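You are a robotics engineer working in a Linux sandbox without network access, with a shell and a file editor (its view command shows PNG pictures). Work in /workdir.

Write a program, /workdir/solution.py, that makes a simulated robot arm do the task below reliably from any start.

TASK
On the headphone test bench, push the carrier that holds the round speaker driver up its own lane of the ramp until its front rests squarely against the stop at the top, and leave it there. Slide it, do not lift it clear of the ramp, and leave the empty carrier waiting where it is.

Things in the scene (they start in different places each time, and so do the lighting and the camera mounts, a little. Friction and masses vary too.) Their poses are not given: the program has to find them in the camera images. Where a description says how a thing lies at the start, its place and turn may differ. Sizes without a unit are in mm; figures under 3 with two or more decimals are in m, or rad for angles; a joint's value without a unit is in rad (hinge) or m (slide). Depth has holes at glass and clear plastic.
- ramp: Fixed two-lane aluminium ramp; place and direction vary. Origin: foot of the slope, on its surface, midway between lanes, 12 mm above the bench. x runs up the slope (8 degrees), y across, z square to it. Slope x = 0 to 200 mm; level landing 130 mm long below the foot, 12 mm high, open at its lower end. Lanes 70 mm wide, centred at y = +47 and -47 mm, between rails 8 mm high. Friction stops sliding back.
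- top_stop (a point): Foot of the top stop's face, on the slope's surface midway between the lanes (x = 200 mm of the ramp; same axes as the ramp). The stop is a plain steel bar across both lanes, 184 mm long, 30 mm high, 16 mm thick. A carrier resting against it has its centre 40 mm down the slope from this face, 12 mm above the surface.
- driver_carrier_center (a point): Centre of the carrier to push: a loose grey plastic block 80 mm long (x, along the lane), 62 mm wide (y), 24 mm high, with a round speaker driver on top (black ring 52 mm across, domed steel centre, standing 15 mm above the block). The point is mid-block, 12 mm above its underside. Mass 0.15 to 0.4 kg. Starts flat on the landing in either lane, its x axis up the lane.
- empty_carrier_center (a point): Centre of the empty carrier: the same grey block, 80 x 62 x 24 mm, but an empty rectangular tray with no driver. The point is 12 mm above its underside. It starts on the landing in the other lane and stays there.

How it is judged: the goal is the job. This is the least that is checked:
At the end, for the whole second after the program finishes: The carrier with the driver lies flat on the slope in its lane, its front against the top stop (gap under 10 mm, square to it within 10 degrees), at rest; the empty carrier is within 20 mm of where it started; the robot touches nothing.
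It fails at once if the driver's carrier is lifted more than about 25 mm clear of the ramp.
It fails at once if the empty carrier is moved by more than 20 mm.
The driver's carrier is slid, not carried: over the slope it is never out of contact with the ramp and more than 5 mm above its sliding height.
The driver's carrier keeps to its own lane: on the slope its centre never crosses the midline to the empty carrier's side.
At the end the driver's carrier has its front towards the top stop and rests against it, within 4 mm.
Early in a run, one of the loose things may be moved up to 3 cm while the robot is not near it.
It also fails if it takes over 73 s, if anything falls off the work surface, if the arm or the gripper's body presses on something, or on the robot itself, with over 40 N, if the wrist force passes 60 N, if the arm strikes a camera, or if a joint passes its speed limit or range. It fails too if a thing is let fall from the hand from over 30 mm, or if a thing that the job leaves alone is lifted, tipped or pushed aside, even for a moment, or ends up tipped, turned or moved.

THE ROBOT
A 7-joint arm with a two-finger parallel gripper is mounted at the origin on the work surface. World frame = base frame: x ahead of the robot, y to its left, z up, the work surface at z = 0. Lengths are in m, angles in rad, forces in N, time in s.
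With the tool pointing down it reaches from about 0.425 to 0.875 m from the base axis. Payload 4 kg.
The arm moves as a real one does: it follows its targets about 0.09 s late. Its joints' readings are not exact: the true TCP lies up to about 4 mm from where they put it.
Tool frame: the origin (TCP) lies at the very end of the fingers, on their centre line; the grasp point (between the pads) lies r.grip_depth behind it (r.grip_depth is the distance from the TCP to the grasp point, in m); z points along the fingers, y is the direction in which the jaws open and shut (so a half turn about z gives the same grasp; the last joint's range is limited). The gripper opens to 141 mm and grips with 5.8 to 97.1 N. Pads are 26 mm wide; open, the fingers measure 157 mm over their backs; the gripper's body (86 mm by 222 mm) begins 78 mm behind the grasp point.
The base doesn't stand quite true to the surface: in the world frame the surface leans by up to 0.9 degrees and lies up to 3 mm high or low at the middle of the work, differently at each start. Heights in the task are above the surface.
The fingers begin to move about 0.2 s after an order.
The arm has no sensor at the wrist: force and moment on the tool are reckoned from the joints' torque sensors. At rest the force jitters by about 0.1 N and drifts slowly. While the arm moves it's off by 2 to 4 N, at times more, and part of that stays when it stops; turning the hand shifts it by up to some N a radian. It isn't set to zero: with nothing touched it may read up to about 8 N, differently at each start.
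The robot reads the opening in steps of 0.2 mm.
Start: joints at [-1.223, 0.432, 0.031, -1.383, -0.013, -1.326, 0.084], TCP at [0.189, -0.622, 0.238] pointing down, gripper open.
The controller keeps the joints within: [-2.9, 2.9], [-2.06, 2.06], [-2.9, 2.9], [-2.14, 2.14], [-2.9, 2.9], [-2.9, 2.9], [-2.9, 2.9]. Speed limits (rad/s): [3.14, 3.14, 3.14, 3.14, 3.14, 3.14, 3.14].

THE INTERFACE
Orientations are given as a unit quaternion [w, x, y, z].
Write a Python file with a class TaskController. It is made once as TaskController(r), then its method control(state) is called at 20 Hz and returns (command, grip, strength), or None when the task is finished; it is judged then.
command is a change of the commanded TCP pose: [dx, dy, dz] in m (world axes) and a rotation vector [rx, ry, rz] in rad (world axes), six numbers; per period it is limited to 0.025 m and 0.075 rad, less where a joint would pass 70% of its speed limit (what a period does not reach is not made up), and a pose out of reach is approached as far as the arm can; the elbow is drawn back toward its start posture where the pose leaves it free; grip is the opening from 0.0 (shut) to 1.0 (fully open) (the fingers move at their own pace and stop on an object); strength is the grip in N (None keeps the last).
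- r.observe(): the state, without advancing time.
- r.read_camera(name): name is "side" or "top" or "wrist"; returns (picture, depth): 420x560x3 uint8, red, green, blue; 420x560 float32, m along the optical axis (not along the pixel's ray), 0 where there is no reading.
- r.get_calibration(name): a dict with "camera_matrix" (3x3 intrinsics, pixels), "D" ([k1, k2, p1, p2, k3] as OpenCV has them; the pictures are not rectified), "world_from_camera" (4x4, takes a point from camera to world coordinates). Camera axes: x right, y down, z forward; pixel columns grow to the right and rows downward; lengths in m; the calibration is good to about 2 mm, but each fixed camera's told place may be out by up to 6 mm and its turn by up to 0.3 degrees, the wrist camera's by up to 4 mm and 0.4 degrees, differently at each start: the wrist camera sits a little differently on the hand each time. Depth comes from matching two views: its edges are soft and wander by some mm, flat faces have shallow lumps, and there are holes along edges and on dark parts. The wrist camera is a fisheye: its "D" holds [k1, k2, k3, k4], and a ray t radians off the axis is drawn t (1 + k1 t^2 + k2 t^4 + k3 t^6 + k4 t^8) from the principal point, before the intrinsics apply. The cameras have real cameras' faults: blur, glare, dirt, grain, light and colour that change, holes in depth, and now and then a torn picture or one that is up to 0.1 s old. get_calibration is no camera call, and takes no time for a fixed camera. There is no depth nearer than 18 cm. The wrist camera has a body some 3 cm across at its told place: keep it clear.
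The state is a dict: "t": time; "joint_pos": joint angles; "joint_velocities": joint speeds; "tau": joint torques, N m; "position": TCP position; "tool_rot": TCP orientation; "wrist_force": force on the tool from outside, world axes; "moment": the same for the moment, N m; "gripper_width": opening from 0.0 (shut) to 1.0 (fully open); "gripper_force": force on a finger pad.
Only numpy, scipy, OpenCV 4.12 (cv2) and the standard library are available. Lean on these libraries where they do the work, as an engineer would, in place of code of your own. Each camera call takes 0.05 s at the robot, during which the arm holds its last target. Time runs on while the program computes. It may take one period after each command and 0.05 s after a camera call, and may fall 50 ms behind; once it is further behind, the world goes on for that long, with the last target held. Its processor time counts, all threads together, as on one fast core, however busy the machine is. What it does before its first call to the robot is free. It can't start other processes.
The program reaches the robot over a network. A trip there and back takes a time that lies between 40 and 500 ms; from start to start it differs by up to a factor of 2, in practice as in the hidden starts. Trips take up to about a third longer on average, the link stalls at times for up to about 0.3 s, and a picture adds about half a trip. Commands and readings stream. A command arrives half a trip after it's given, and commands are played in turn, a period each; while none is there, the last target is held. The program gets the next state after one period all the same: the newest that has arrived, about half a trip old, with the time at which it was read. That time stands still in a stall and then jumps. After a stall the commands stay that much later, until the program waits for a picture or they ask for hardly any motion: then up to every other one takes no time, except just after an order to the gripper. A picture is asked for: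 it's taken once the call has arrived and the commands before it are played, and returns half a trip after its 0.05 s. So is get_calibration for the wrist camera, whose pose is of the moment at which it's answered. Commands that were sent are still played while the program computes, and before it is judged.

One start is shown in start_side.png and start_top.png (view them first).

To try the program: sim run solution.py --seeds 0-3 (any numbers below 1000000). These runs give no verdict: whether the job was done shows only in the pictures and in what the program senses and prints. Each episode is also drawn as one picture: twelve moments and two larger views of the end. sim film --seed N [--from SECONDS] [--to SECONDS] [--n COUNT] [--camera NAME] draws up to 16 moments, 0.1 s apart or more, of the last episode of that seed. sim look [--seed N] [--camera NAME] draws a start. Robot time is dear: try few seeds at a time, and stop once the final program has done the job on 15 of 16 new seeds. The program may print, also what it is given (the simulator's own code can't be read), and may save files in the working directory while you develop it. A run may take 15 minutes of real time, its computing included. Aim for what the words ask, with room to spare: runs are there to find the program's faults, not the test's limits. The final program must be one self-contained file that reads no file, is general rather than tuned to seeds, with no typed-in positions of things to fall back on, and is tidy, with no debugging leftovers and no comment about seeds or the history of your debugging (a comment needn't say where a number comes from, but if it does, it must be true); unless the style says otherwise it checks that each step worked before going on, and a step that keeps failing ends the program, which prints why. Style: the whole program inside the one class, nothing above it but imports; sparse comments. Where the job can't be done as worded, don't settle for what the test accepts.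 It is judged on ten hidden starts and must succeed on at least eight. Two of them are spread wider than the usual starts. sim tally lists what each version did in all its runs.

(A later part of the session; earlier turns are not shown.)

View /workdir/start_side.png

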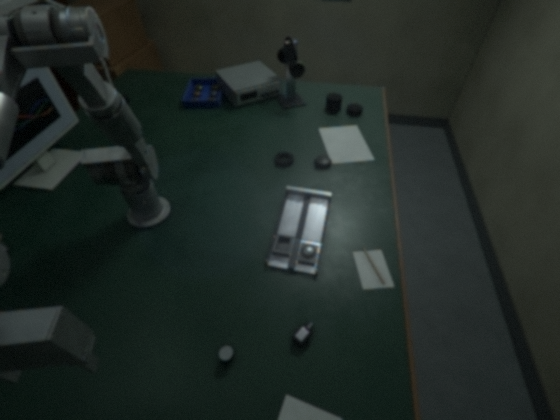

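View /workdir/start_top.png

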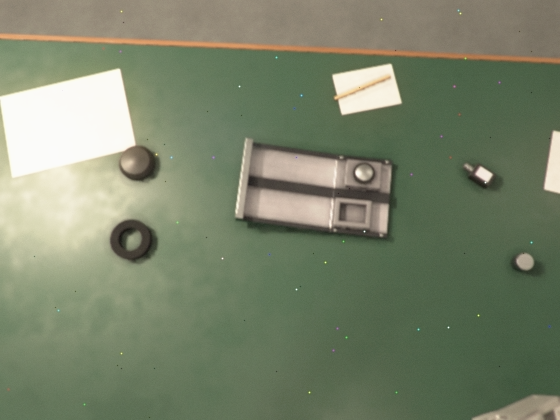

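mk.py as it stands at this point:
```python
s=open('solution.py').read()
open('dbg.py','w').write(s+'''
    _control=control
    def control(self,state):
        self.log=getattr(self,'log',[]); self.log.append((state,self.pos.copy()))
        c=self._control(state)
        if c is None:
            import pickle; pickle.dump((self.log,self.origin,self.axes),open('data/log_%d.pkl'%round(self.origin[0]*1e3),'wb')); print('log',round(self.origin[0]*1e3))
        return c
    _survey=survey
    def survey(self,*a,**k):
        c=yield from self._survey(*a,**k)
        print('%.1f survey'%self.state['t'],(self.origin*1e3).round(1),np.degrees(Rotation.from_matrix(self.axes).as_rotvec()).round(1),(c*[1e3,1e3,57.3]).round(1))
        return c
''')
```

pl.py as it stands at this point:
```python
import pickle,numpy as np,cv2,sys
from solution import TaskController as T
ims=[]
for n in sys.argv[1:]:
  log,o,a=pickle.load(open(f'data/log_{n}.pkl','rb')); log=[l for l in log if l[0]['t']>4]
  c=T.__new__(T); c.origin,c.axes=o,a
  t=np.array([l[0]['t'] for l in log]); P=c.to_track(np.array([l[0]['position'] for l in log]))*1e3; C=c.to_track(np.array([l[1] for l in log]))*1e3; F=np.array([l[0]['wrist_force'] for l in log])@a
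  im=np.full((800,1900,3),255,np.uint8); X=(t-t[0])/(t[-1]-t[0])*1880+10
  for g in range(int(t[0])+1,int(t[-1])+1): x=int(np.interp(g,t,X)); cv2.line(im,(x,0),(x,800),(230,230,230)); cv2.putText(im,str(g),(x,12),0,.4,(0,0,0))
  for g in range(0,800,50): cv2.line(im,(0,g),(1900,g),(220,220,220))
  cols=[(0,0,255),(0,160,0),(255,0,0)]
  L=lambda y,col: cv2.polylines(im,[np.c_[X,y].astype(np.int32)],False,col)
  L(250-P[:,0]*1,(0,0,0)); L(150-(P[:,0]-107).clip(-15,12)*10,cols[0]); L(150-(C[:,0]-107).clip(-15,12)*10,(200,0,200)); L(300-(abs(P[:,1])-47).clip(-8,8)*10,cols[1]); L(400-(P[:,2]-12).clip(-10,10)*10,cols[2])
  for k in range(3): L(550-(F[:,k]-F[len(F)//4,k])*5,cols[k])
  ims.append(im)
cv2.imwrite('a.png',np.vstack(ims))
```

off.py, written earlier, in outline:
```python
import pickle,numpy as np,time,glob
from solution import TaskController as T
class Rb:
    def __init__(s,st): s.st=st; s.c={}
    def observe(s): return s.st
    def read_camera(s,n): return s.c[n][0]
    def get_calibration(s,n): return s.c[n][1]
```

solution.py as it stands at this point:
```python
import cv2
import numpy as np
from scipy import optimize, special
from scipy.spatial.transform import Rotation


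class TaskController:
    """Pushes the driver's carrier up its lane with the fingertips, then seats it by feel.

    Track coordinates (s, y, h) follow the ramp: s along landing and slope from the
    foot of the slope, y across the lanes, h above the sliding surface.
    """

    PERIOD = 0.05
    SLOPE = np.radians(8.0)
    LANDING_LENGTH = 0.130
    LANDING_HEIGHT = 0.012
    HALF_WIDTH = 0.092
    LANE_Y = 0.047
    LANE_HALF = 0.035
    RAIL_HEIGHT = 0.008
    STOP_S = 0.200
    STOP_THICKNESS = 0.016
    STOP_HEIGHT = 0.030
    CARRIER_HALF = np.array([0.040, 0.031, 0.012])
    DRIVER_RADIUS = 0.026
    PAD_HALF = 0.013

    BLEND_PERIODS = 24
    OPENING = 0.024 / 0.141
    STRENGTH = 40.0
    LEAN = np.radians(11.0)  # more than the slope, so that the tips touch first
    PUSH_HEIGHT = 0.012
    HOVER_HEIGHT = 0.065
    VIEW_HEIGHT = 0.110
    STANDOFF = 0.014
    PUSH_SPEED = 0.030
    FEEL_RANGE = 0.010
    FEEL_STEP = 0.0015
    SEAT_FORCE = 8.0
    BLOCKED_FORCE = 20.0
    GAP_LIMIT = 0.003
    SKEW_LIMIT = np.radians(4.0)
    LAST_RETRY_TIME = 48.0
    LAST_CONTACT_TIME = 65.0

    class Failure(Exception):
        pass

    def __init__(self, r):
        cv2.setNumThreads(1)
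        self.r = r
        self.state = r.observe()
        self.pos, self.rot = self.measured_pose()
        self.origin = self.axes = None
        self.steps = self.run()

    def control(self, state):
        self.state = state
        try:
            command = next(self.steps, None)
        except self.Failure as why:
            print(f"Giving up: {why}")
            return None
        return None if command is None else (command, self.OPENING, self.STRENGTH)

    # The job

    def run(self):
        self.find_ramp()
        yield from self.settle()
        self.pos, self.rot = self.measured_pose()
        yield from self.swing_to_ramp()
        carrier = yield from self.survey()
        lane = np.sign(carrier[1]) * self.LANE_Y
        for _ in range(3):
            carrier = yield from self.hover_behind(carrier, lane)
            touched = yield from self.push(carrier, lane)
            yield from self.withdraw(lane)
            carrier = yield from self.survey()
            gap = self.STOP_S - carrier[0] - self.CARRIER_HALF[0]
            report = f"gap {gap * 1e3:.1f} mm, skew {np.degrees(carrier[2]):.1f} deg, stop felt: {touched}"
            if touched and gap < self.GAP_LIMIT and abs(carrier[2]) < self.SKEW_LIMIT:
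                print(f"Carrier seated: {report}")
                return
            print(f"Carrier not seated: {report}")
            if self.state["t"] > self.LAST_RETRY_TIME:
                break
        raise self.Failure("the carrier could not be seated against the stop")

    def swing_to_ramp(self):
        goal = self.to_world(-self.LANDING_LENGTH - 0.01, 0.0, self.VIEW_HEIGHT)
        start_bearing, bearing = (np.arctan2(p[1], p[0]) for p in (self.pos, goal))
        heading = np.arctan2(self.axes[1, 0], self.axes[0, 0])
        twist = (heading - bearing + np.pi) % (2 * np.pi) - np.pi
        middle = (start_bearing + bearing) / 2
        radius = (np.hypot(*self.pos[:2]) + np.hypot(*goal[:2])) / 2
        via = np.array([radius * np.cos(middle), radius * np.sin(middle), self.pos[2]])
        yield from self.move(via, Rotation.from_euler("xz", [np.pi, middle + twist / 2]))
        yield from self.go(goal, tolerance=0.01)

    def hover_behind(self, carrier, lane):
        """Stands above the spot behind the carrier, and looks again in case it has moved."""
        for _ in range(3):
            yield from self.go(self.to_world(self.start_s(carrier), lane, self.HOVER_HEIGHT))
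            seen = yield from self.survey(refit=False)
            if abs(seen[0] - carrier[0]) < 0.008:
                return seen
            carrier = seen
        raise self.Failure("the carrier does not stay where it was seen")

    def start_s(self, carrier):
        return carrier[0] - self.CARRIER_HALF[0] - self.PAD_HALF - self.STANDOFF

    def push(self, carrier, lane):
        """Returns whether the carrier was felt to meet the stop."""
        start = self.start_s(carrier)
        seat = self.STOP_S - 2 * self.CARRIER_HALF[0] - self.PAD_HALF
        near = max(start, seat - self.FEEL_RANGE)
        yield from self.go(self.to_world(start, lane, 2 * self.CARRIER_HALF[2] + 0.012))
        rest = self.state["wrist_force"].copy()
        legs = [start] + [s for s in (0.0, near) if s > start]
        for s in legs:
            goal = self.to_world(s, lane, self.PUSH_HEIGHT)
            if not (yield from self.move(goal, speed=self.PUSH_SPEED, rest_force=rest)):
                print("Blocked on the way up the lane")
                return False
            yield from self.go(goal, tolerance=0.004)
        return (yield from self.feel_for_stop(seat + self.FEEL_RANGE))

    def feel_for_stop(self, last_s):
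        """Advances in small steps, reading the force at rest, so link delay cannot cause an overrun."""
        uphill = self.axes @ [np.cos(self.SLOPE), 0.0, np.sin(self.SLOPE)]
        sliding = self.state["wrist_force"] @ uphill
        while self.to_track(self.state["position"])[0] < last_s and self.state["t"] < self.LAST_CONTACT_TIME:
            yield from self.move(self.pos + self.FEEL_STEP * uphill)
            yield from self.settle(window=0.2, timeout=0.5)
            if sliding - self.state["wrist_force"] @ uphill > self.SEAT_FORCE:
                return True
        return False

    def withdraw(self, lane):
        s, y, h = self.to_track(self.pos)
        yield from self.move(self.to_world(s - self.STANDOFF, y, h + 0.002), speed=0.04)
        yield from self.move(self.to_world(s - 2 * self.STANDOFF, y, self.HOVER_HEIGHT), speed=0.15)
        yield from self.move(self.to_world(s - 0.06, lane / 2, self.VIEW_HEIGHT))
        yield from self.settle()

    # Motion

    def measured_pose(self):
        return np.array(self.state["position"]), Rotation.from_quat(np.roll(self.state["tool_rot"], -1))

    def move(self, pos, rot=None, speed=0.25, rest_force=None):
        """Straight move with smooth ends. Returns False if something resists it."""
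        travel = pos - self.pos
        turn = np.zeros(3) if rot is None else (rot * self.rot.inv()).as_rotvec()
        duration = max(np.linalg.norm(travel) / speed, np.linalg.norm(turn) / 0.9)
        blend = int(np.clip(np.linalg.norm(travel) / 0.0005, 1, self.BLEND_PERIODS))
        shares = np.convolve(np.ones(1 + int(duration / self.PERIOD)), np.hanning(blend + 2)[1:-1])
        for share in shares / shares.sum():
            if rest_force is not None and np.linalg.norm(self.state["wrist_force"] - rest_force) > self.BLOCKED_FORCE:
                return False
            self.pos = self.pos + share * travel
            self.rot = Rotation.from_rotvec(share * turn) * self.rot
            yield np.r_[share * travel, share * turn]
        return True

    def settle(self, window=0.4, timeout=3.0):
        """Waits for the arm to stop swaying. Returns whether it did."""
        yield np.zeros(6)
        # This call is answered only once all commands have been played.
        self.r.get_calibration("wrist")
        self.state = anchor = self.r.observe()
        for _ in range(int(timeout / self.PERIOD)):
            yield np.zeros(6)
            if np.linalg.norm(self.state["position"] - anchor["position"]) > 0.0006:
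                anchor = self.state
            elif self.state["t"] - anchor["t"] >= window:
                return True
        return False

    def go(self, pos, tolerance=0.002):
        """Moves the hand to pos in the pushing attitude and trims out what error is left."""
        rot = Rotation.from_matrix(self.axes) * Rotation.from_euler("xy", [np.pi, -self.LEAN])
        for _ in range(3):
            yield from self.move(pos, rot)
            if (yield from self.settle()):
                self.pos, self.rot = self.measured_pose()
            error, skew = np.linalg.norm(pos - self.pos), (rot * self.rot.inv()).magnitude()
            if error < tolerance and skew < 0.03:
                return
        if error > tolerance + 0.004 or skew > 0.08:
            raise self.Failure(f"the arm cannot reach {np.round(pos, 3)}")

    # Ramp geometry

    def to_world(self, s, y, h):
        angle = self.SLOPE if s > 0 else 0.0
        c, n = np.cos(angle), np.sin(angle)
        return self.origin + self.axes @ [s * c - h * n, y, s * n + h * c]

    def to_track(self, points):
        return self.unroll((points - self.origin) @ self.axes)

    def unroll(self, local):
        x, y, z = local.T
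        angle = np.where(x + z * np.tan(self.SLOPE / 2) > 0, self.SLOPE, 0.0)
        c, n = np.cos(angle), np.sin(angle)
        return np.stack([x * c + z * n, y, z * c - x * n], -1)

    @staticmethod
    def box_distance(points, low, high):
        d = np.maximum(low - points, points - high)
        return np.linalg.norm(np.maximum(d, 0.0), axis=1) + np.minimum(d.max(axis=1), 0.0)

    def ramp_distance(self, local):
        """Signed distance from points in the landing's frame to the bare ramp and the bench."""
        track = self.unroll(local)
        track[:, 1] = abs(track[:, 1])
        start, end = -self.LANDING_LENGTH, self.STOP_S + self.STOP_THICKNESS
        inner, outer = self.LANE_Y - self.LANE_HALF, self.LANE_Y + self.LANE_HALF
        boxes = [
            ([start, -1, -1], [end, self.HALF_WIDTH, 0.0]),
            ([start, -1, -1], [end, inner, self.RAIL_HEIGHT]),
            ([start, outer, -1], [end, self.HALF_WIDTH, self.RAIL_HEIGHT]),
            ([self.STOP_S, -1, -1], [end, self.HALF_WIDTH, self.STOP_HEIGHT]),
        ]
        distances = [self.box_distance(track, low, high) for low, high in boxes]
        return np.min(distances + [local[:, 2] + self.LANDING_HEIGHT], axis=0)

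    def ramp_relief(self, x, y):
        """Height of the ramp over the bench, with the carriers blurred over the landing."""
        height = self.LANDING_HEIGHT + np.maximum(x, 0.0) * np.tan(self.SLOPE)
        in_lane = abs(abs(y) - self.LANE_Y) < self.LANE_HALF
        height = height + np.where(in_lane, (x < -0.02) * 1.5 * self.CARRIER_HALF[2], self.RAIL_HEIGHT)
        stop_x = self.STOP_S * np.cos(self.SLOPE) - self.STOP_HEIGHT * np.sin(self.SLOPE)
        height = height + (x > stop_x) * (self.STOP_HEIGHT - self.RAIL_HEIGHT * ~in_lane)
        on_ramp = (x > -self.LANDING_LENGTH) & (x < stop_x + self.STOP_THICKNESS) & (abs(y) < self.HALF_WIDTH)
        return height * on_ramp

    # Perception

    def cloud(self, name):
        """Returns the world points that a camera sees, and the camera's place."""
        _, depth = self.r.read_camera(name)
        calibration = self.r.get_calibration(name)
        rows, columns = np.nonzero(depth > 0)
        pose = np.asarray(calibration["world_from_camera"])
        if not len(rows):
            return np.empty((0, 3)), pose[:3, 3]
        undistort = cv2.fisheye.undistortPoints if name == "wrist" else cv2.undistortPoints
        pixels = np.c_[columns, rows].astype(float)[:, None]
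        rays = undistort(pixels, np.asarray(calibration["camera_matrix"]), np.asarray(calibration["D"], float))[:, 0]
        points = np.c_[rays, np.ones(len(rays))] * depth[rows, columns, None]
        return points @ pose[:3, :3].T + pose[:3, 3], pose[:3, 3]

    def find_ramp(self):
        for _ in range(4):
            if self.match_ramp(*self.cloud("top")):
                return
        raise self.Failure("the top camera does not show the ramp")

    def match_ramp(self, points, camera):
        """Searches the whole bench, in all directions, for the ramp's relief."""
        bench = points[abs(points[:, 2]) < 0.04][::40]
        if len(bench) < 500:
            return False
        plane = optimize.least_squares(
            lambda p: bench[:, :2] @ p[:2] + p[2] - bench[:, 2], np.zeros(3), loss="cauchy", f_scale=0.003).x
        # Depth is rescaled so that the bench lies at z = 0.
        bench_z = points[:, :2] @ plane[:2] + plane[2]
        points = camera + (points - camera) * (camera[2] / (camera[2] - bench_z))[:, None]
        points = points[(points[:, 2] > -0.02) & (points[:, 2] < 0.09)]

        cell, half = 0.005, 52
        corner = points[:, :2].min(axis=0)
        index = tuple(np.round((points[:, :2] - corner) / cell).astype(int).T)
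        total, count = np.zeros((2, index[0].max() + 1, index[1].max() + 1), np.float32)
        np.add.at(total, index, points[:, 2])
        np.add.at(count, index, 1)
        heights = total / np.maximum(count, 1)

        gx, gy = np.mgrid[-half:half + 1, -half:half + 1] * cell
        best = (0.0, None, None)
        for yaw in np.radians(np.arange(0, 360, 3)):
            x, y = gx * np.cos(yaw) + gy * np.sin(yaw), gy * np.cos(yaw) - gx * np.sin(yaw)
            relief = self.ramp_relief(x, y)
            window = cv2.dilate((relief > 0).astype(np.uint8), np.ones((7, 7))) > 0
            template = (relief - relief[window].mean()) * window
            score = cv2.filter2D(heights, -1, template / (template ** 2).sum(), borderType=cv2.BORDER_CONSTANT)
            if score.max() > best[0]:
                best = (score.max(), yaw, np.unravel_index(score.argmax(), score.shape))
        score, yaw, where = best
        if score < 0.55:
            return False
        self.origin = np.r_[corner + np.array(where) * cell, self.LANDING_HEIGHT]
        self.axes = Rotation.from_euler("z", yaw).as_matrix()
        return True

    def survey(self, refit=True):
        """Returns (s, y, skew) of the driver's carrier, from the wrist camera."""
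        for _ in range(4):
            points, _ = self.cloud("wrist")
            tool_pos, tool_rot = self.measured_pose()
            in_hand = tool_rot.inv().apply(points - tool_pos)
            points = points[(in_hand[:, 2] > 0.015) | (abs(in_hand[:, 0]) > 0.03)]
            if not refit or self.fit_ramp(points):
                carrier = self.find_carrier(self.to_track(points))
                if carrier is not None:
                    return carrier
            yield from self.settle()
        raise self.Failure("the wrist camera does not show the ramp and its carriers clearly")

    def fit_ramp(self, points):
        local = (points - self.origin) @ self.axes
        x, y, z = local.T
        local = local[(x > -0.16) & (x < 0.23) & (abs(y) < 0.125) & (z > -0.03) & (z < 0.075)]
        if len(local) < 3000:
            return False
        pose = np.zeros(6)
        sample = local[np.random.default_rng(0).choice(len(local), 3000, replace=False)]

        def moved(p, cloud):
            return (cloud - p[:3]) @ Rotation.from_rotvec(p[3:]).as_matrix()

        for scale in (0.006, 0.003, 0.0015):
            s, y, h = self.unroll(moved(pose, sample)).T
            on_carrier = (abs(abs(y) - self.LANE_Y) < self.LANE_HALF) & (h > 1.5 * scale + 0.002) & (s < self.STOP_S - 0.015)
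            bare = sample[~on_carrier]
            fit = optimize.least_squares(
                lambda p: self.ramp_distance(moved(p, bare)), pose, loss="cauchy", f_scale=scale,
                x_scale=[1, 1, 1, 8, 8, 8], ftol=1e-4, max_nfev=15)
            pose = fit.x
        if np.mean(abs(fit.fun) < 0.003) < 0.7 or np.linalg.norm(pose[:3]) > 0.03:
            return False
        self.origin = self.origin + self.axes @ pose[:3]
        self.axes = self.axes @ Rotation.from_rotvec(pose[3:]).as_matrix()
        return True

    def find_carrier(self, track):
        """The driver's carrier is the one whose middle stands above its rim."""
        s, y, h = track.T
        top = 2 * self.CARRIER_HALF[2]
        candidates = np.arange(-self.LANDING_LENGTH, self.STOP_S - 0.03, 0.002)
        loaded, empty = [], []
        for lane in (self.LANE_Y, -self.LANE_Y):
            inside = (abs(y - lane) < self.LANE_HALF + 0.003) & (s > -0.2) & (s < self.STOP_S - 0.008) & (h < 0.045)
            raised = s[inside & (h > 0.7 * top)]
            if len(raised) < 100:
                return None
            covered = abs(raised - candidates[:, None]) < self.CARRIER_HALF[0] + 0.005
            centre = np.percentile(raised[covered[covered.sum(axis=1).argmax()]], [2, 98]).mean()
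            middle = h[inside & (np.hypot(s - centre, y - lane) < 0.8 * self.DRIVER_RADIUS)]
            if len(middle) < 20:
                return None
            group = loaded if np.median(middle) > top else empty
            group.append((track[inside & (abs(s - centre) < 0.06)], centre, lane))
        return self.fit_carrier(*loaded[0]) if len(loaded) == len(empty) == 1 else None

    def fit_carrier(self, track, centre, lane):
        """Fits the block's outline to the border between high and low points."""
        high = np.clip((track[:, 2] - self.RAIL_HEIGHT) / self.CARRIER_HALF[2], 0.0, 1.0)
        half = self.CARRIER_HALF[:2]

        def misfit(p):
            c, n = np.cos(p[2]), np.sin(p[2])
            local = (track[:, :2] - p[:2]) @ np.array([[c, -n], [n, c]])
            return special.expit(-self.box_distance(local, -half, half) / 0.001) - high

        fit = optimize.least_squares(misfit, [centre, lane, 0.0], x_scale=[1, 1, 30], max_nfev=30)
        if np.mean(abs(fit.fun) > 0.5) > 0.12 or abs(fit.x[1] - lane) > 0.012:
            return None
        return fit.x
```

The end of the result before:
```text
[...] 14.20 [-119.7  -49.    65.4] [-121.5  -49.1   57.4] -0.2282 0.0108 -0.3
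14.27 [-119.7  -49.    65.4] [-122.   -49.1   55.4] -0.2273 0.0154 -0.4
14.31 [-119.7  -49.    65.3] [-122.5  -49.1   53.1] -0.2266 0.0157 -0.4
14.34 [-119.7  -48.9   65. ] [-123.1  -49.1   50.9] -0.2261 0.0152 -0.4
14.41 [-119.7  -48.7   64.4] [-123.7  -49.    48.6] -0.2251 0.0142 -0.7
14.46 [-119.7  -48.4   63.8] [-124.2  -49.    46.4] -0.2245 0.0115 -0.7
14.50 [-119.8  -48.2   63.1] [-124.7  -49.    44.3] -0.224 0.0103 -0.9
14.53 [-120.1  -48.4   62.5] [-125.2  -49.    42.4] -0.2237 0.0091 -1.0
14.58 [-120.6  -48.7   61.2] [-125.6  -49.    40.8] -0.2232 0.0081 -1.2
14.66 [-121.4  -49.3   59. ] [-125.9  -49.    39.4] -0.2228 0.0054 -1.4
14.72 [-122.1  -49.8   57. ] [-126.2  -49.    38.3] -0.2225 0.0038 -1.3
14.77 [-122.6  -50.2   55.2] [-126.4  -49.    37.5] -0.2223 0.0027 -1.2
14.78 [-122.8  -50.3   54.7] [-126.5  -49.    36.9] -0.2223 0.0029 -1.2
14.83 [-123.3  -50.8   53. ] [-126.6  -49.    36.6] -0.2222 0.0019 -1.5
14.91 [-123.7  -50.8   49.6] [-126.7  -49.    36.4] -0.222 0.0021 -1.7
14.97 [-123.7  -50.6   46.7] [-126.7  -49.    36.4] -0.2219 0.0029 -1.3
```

```bash
cd /workdir; python3 - <<'E'
s=open('solution.py').read()
a=s.index("    # The job"); b=s.index("    # Ramp geometry")
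s=s[:a]+'''    # The job

    def run(self):
        self.find_ramp()
        self.settle()
        self.pos, self.rot = self.measured_pose()
        yield from self.swing_to_ramp()
        carrier = yield from self.survey()
        lane = np.sign(carrier[1]) * self.LANE_Y
        for _ in range(3):
            carrier = yield from self.hover_behind(carrier, lane)
            felt = yield from self.push(carrier, lane)
            yield from self.withdraw()
            carrier = yield from self.survey()
            gap = self.STOP_S - carrier[0] - self.CARRIER_HALF[0]
            report = f"gap {gap * 1e3:.1f} mm, skew {np.degrees(carrier[2]):.1f} deg, stop felt: {felt}"
            if felt and gap < self.GAP_LIMIT and abs(carrier[2]) < self.SKEW_LIMIT:
                print(f"Carrier seated: {report}")
                return
            print(f"Carrier not seated: {report}")
            if self.state["t"] + self.RETRY_TIME + gap / self.PUSH_SPEED > self.TIME_LIMIT:
                break
        raise self.Failure("the carrier could not be seated against the stop")

    def swing_to_ramp(self):
        goal = self.to_world(-self.LANDING_LENGTH - 0.01, 0.0, self.VIEW_HEIGHT)
        start_bearing, bearing = (np.arctan2(p[1], p[0]) for p in (self.pos, goal))
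        heading = np.arctan2(self.axes[1, 0], self.axes[0, 0])
        twist = (heading - bearing + np.pi) % (2 * np.pi) - np.pi
        middle = (start_bearing + bearing) / 2
        radius = (np.hypot(*self.pos[:2]) + np.hypot(*goal[:2])) / 2
        via = np.array([radius * np.cos(middle), radius * np.sin(middle), self.pos[2]])
        yield from self.move(via, Rotation.from_euler("xz", [np.pi, middle + twist / 2]))
        yield from self.go(goal, tolerance=0.02)

    def hover_behind(self, carrier, lane):
        """Stands above the spot behind the carrier, and looks again in case it has moved."""
        for _ in range(3):
            yield from self.go(self.to_world(self.start_s(carrier), lane, self.HOVER_HEIGHT), tolerance=0.003)
            carrier = yield from self.survey()
            if abs(self.to_track(self.pos)[0] - self.start_s(carrier)) < 0.008:
                return carrier
        raise self.Failure("the carrier does not stay where it was seen")

    def start_s(self, carrier):
        return carrier[0] - self.CARRIER_HALF[0] - self.PAD_HALF - self.STANDOFF

    def push(self, carrier, lane):
        """Returns whether the carrier was felt to meet the stop."""
        start = self.start_s(carrier)
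        seat = self.STOP_S - 2 * self.CARRIER_HALF[0] - self.PAD_HALF
        rest = self.state["wrist_force"]
        for s in [start] + [s for s in (0.0, seat - self.FEEL_RANGE) if s > start]:
            goal = self.to_world(s, lane, self.PUSH_HEIGHT)
            free = yield from self.move(goal, speed=self.PUSH_SPEED, rest_force=rest)
            self.sync()
            if not free or np.linalg.norm(self.state["position"] - goal) > 0.015:
                print("The hand was held up in the lane")
                return False
        return (yield from self.feel_for_stop(seat + 2 * self.FEEL_RANGE, rest))

    def feel_for_stop(self, last_s, rest_force):
        """Advances in small steps, waiting for the force after each, so that link delay causes no overrun."""
        uphill = self.axes @ [np.cos(self.SLOPE), 0.0, np.sin(self.SLOPE)]
        sliding = min((rest_force - self.state["wrist_force"]) @ uphill, self.SEAT_FORCE)
        while self.to_track(self.pos)[0] < last_s + self.FEEL_RANGE and self.state["t"] < self.LAST_CONTACT_TIME:
            yield from self.move(self.pos + self.FEEL_STEP * uphill)
            self.sync()
            if (rest_force - self.state["wrist_force"]) @ uphill > sliding + self.SEAT_FORCE:
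                return True
        return False

    def withdraw(self):
        s, y, h = self.to_track(self.state["position"])
        yield from self.move(self.to_world(s - self.STANDOFF, y, h + 0.003))
        yield from self.move(self.to_world(s - 0.045, y, self.VIEW_HEIGHT))

    # Motion

    def measured_pose(self):
        return np.array(self.state["position"]), Rotation.from_quat(np.roll(self.state["tool_rot"], -1))

    def move(self, pos, rot=None, speed=0.25, rest_force=None):
        """Straight move with long smooth ends, as the arm sways easily. Returns False if it is resisted."""
        travel = pos - self.pos
        turn = np.zeros(3) if rot is None else (rot * self.rot.inv()).as_rotvec()
        duration = max(np.linalg.norm(travel) / speed, np.linalg.norm(turn) / self.TURN_SPEED)
        blend = int(np.clip(np.linalg.norm(travel) / 0.0005, 1, self.BLEND_PERIODS))
        shares = np.convolve(np.ones(1 + int(duration / self.PERIOD)), np.hanning(blend + 2)[1:-1])
        for share in shares / shares.sum():
            if rest_force is not None and np.linalg.norm(self.state["wrist_force"] - rest_force) > self.BLOCKED_FORCE:
                return False
            self.pos = self.pos + share * travel
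            self.rot = Rotation.from_rotvec(share * turn) * self.rot
            yield np.r_[share * travel, share * turn]
        return True

    def sync(self):
        """Waits until all commands are played: the wrist calibration is not answered sooner."""
        self.r.get_calibration("wrist")
        self.state = self.r.observe()

    def settle(self):
        """Waits for the arm to stop swaying, sending nothing, since any command moves the elbow."""
        self.sync()
        first = anchor = self.state
        for _ in range(100):
            self.sync()
            if np.linalg.norm(self.state["position"] - anchor["position"]) > self.STILL:
                anchor = self.state
            elif self.state["t"] - anchor["t"] > 0.25:
                return True
            if self.state["t"] - first["t"] > 2.5:
                break
        return False

    def go(self, pos, tolerance):
        """Moves the hand to pos in the pushing attitude and trims out what error is left."""
        rot = Rotation.from_matrix(self.axes) * Rotation.from_euler("xy", [np.pi, -self.LEAN])
        for _ in range(3):
            yield from self.move(pos, rot)
            still = self.settle()
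            at, attitude = self.measured_pose()
            sway = 0.0 if still else 0.005
            if np.linalg.norm(pos - at) < tolerance + sway and (rot * attitude.inv()).magnitude() < 0.04:
                return
            self.pos, self.rot = at, attitude
        raise self.Failure(f"the arm cannot reach {np.round(pos, 3)}")

'''+s[b:]
a=s.index("    def survey"); b=s.index("    def fit_ramp")
s=s[:a]+'''    def survey(self):
        """Refits the ramp in the wrist camera's view and returns (s, y, skew) of the driver's carrier."""
        for attempt in range(4):
            before = self.state["position"]
            points, _ = self.cloud("wrist")
            self.state = self.r.observe()
            tool_pos, tool_rot = self.measured_pose()
            if attempt < 2 and np.linalg.norm(tool_pos - before) > 2 * self.STILL:
                continue
            in_hand = tool_rot.inv().apply(points - tool_pos)
            points = points[(in_hand[:, 2] > 0.015) | (abs(in_hand[:, 0]) > 0.03)]
            carrier = self.find_carrier(self.to_track(points)) if self.fit_ramp(points) else None
            if carrier is not None:
                return carrier
            if self.state["t"] > self.LAST_CONTACT_TIME:
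                break
            # Another viewpoint shifts the glare and the holes in depth.
            yield from self.move(self.pos + [0.0, 0.0, 0.02])
            self.settle()
        raise self.Failure("the wrist camera does not show the ramp and the driver's carrier clearly")

'''+s[b:]
s=s.replace("""self.VIEW_HEIGHT))

    # Motion""","""self.VIEW_HEIGHT))
        self.settle()

    # Motion""")
a=s.index("    def find_carrier"); b=s.index("    def fit_carrier")
s=s[:a]+'''    def find_carrier(self, track):
        """The driver's carrier is the one that is high in the middle, where the empty tray is hollow."""
        s, y, h = track.T
        high = h > 1.4 * self.CARRIER_HALF[2]
        candidates = np.arange(-self.LANDING_LENGTH, self.STOP_S - 0.03, 0.002)
        loaded = []
        for lane in (self.LANE_Y, -self.LANE_Y):
            inside = (abs(y - lane) < self.LANE_HALF + 0.003) & (s > -0.2) & (s < self.STOP_S - 0.008) & (h < 0.045)
            raised = s[inside & high]
            if len(raised) < 300:
                continue
            covered = abs(raised - candidates[:, None]) < self.CARRIER_HALF[0] + 0.005
            centre = np.percentile(raised[covered[covered.sum(axis=1).argmax()]], [2, 98]).mean()
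            middle = inside & (abs(s - centre) < 0.028) & (abs(y - lane) < 0.018)
            if middle.sum() > 100 and high[middle].mean() > 0.8:
                loaded.append((track[inside & (abs(s - centre) < 0.06)], centre, lane))
        return self.fit_carrier(*loaded[0]) if len(loaded) == 1 else None

'''+s[b:]
s=s.replace("    DRIVER_RADIUS = 0.026\n","").replace("FEEL_RANGE = 0.010","FEEL_RANGE = 0.008").replace("FEEL_STEP = 0.0015","FEEL_STEP = 0.002")
s=s.replace("last_s + self.FEEL_RANGE and","last_s and").replace("seat + 2 * self.FEEL_RANGE","seat + self.FEEL_OVERTRAVEL")
s=s.replace("    FEEL_STEP","    FEEL_OVERTRAVEL = 0.024\n    FEEL_STEP",1).replace("    LAST_RETRY_TIME = 48.0\n    LAST_CONTACT_TIME = 65.0","    TIME_LIMIT = 73.0\n    RETRY_TIME = 24.0\n    LAST_CONTACT_TIME = 62.0")
s=s.replace("    BLEND_PERIODS = 24\n","    BLEND_PERIODS = 24\n    TURN_SPEED = 0.9\n    STILL = 0.0007\n")
open('solution.py','w').write(s)
E
python3 mk.py; sim run dbg.py --seeds 0-3
```

```text
seed 0: ran (36.63 s, 0.56 s of it while the program computed)
  peaks (forces smoothed over 0.04 s; joint_speed as a share of its limit): {'wrist_N': 10.79, 'joint_speed': 0.23}
  printed:
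    7.8 survey [ 578.3 -112.8   11.8] [ 0.6 -0.2 71.8] [-60.2 -45.9   1.3]
    12.4 survey [ 578.3 -112.4   12. ] [ 0.7 -0.2 71.6] [-60.5 -46.3   0.4]
    35.1 survey [ 578.7 -114.4   11.5] [ 0.6 -0.2 70.9] [160.5 -42.7   1. ]
    Carrier seated: gap -0.5 mm, skew 1.0 deg, stop felt: True
    log 579
seed 1: ran (38.83 s, 0.61 s of it while the program computed)
  peaks (forces smoothed over 0.04 s; joint_speed as a share of its limit): {'wrist_N': 11.55, 'joint_speed': 0.19}
  printed:
    9.2 survey [628.7  45.2   6.8] [  0.7   0.5 108.9] [-61.7 -49.3   0.1]
    13.5 survey [629.   42.6   7. ] [  0.7   0.4 108.9] [-61.7 -48.5  -1. ]
    37.2 survey [631.5  41.4   6.3] [  0.7   0.5 108.8] [159.1 -43.7   1.2]
    Carrier seated: gap 0.9 mm, skew 1.2 deg, stop felt: True
    log 632
seed 2: ran (38.13 s, 0.59 s of it while the program computed)
  peaks (forces smoothed over 0.04 s; joint_speed as a share of its limit): {'wrist_N': 11.66, 'joint_speed': 0.2}
  printed:
    8.0 survey [637.7 -30.5  10.2] [ 0.3 -0.7 74. ] [-65.7 -47.   -0.7]
    12.7 survey [637.6 -31.2   9.6] [ 0.3 -0.7 74.3] [-66.6 -46.4  -2.4]
    36.6 survey [638.8 -31.3   9.4] [ 0.4 -0.6 74. ] [160.6 -41.8   0.8]
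    Carrier seated: gap -0.6 mm, skew 0.8 deg, stop felt: True
    log 639
seed 3: ran (37.14 s, 0.47 s of it while the program computed)
  peaks (forces smoothed over 0.04 s; joint_speed as a share of its limit): {'wrist_N': 11.09, 'joint_speed': 0.23}
  printed:
    8.9 survey [495.7 -12.4  10.1] [-0.5 -0.8 93.8] [-53.  -48.2  -0.4]
    13.5 survey [495.4 -12.9   9.9] [-0.5 -0.8 94.1] [-53.7 -48.6  -1.4]
    35.6 survey [497.2 -13.   10.2] [-0.5 -0.7 94. ] [159.7 -44.4  -0.7]
    Carrier seated: gap 0.3 mm, skew -0.7 deg, stop felt: True
    log 497
seed 0 drawn, picture: /workdir/pics/film_18_0.png
seed 1 drawn, picture: /workdir/pics/film_18_1.png
seed 2 drawn, picture: /workdir/pics/film_18_2.png
seed 3 drawn, picture: /workdir/pics/film_18_3.png
4 run
```

```bash
cd /workdir; python3 pl.py 639 497
```

View /workdir/a.png

View /workdir/pics/film_18_2.png

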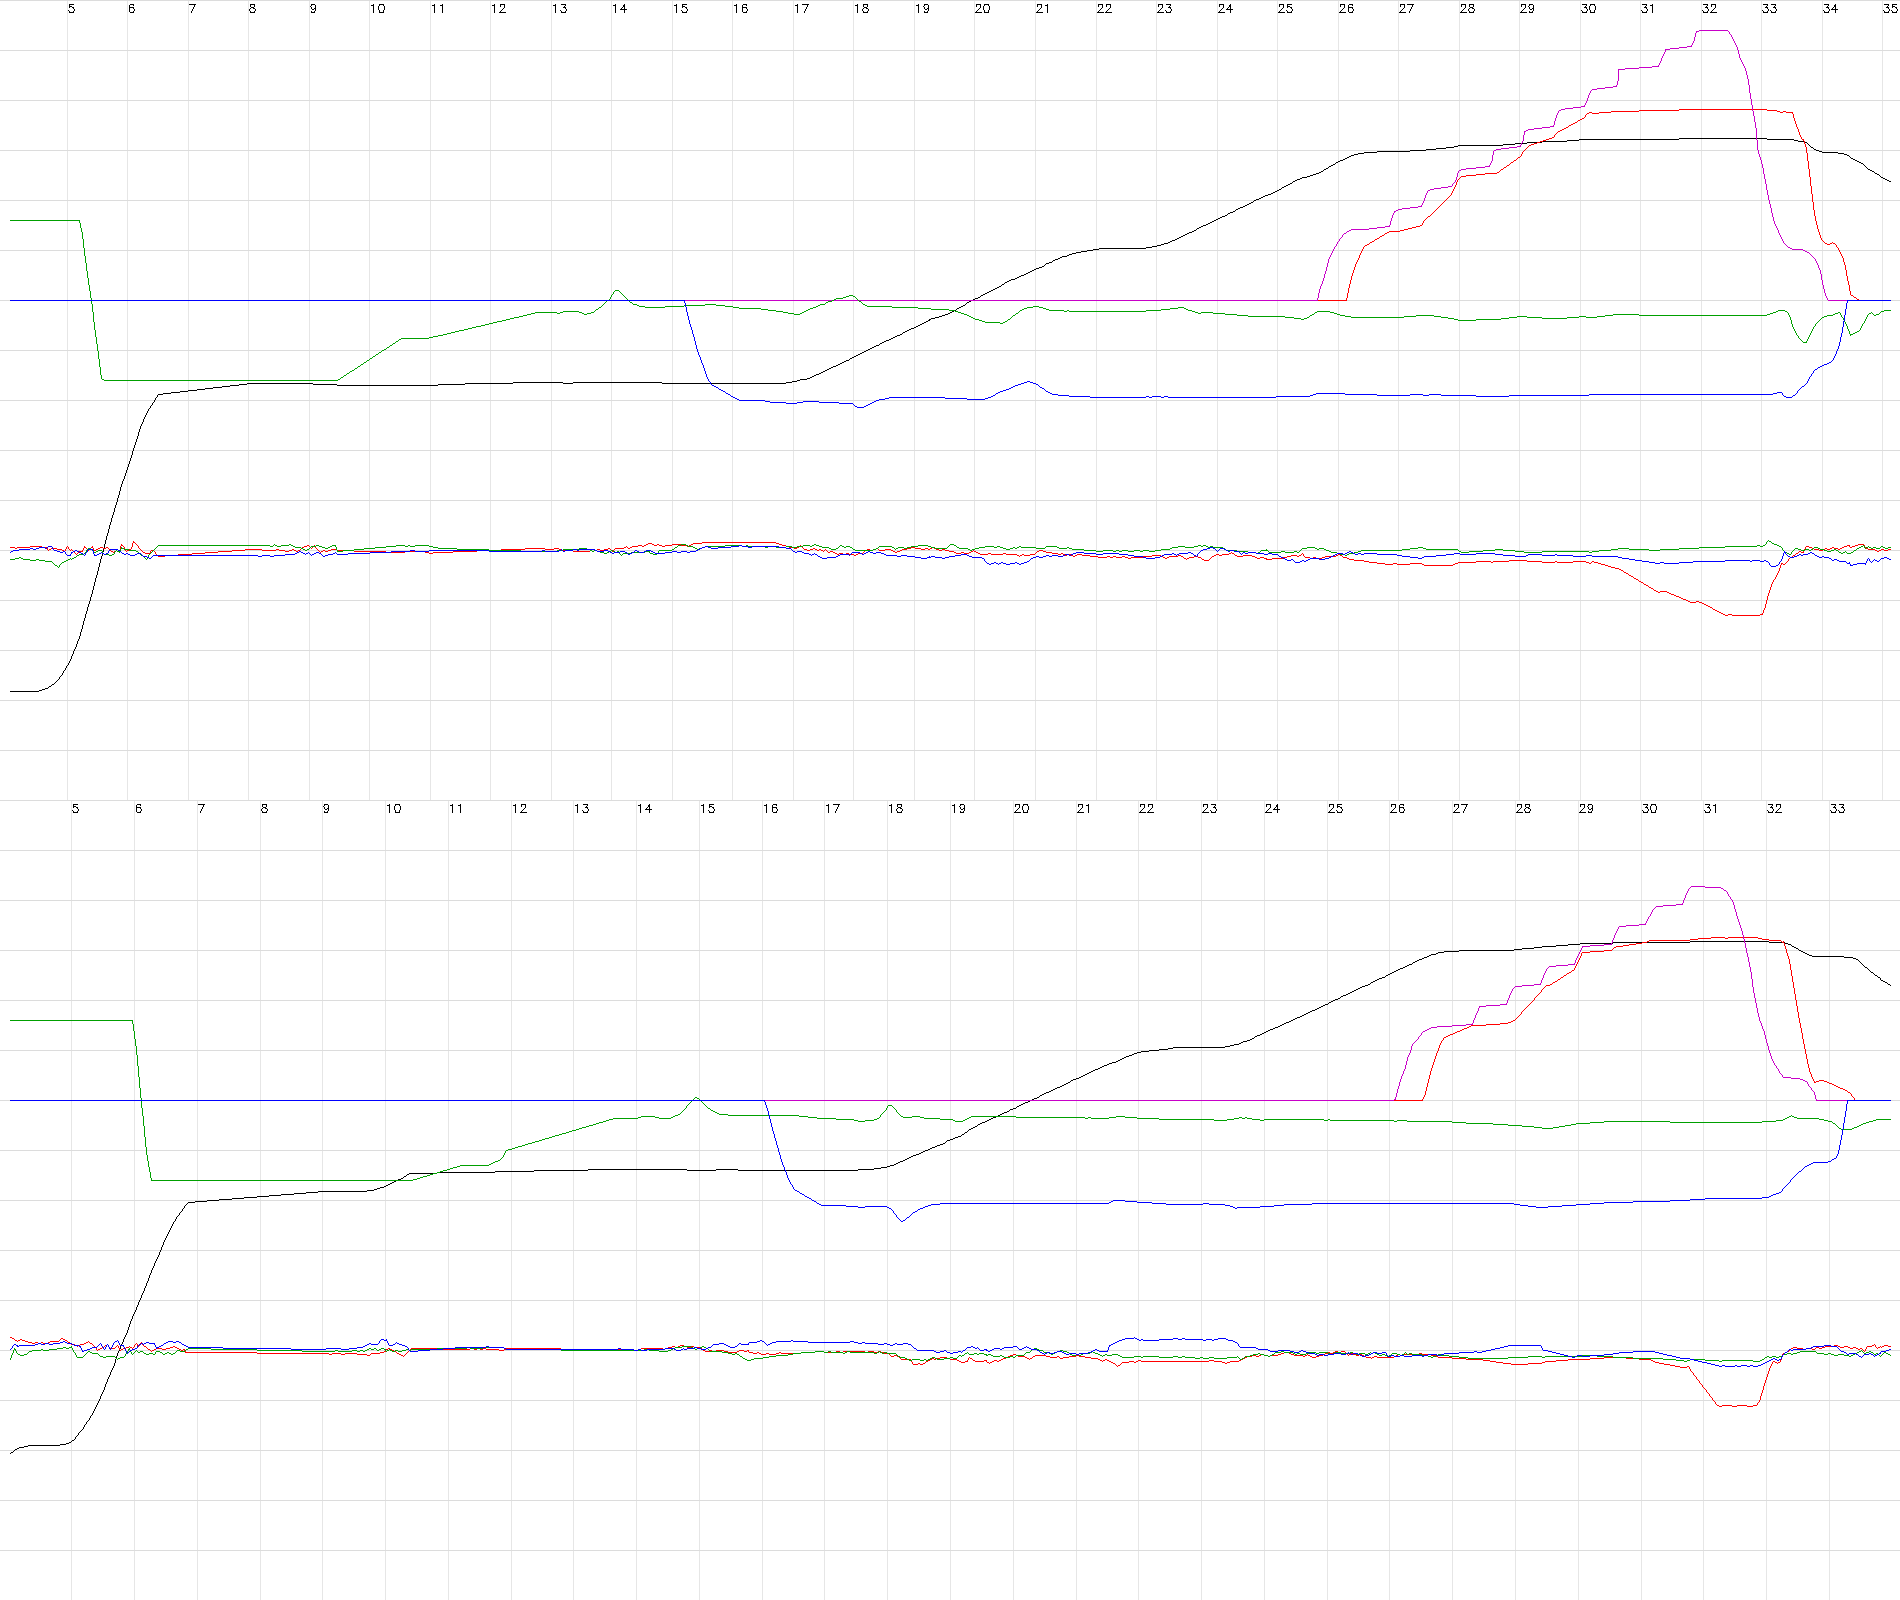

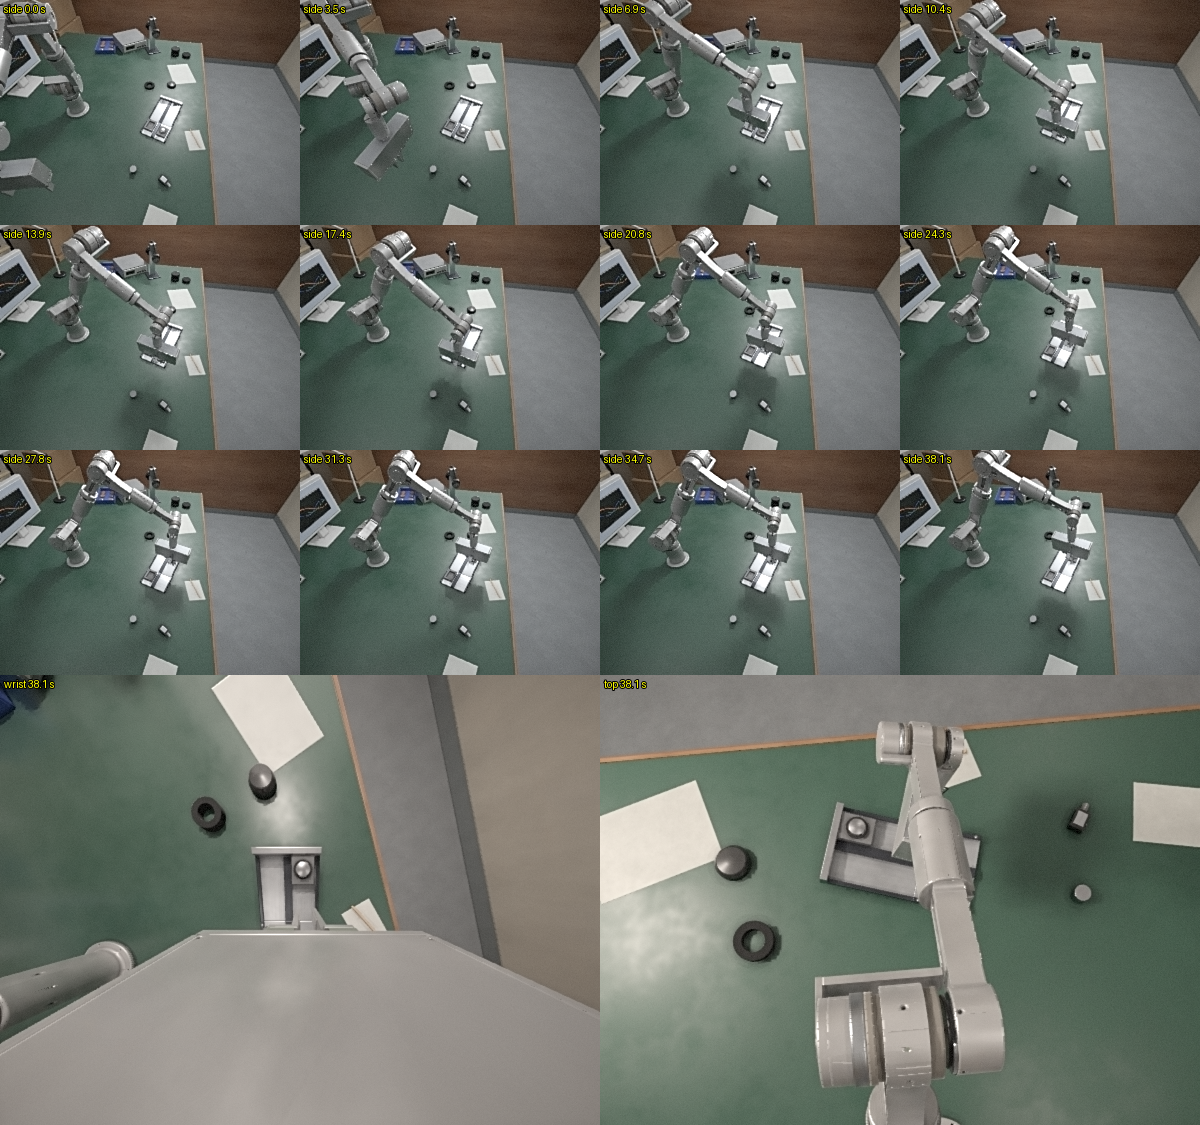

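```bash
cd /workdir; python3 - <<'E'
s=open('solution.py').read()
s=s.replace("""        yield from self.go(goal, tolerance=0.02)
""","""        yield from self.go(goal, tolerance=0.02)
        if abs(self.state["gripper_width"] - self.OPENING) > 0.05:
            raise self.Failure("the fingers did not close to the pushing width")
""")
open('solution.py','w').write(s)
open('inj.py','w').write(s+'''
    _feel=feel_for_stop
    def feel_for_stop(self,*a):
        self.k=getattr(self,'k',0)+1
        if self.k==1: return False
        return (yield from self._feel(*a))
    _find=find_carrier
    def find_carrier(self,tr):
        c=self._find(tr)
        if c is not None:
            s,y,h=tr.T; m=(abs(y+np.sign(c[1])*.047)<.035)&(h>.017)&(h<.03)&(s<.05)&(s>-.15)
            if m.sum()>200: print('%.1f empty s'%self.state['t'],(np.percentile(s[m],[2,98])*1e3).round(1),'y',(np.percentile(y[m],[2,98])*1e3).round(1))
        return c
    _run=run
    def run(self):
        yield from self._run()
        print('done at',self.state['t'])
        yield from self.go(self.to_world(-.14,0,.11),.02)
        yield from self.survey()
''')
open('sc.py','w').write(s.replace("        if score < 0.55","        print('score',round(float(score),2))\n        if score < 0.55"))
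E
python3 - <<'E'
import pickle
from off import Rb
from sc import TaskController as T
for k in range(6):
    d=pickle.load(open(f'/workdir/data/s{k}.pkl','rb')); r=Rb(d['st']); t=T(r); r.c['top']=(d['top'][2],d['top_cal']); t.find_ramp()
E
sim run inj.py --seeds 4-5
```

```text
score 0.7
score 0.76
score 0.73
score 0.71
score 0.69
score 0.69
seed 4: ran (54.28 s, 0.89 s of it while the program computed)
  peaks (forces smoothed over 0.04 s; joint_speed as a share of its limit): {'wrist_N': 11.57, 'joint_speed': 0.21}
  printed:
    8.9 empty s [-95.5 -17. ] y [16.4 76.2]
    13.5 empty s [-93.6 -18.2] y [15.4 76.7]
    Carrier not seated: gap 8.4 mm, skew -0.2 deg, stop felt: False
    Carrier seated: gap -2.3 mm, skew 0.0 deg, stop felt: True
    done at 49.0417
    52.8 empty s [-94.7 -16.4] y [16.8 77.6]
seed 5: ran (57.86 s, 0.82 s of it while the program computed)
  peaks (forces smoothed over 0.04 s; joint_speed as a share of its limit): {'wrist_N': 11.26, 'joint_speed': 0.22}
  printed:
    9.3 empty s [-111.7  -34.2] y [-77.4 -15.4]
    14.6 empty s [-111.4  -34.3] y [-74.7 -14.5]
    Carrier not seated: gap 4.8 mm, skew -1.0 deg, stop felt: False
    Carrier seated: gap -1.2 mm, skew -1.0 deg, stop felt: True
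    done at 51.6833
    56.3 empty s [-111.5  -33.8] y [-76.4 -14.6]
seed 4 drawn, picture: /workdir/pics/film_20_4.png
seed 5 drawn, picture: /workdir/pics/film_20_5.png
2 run
```

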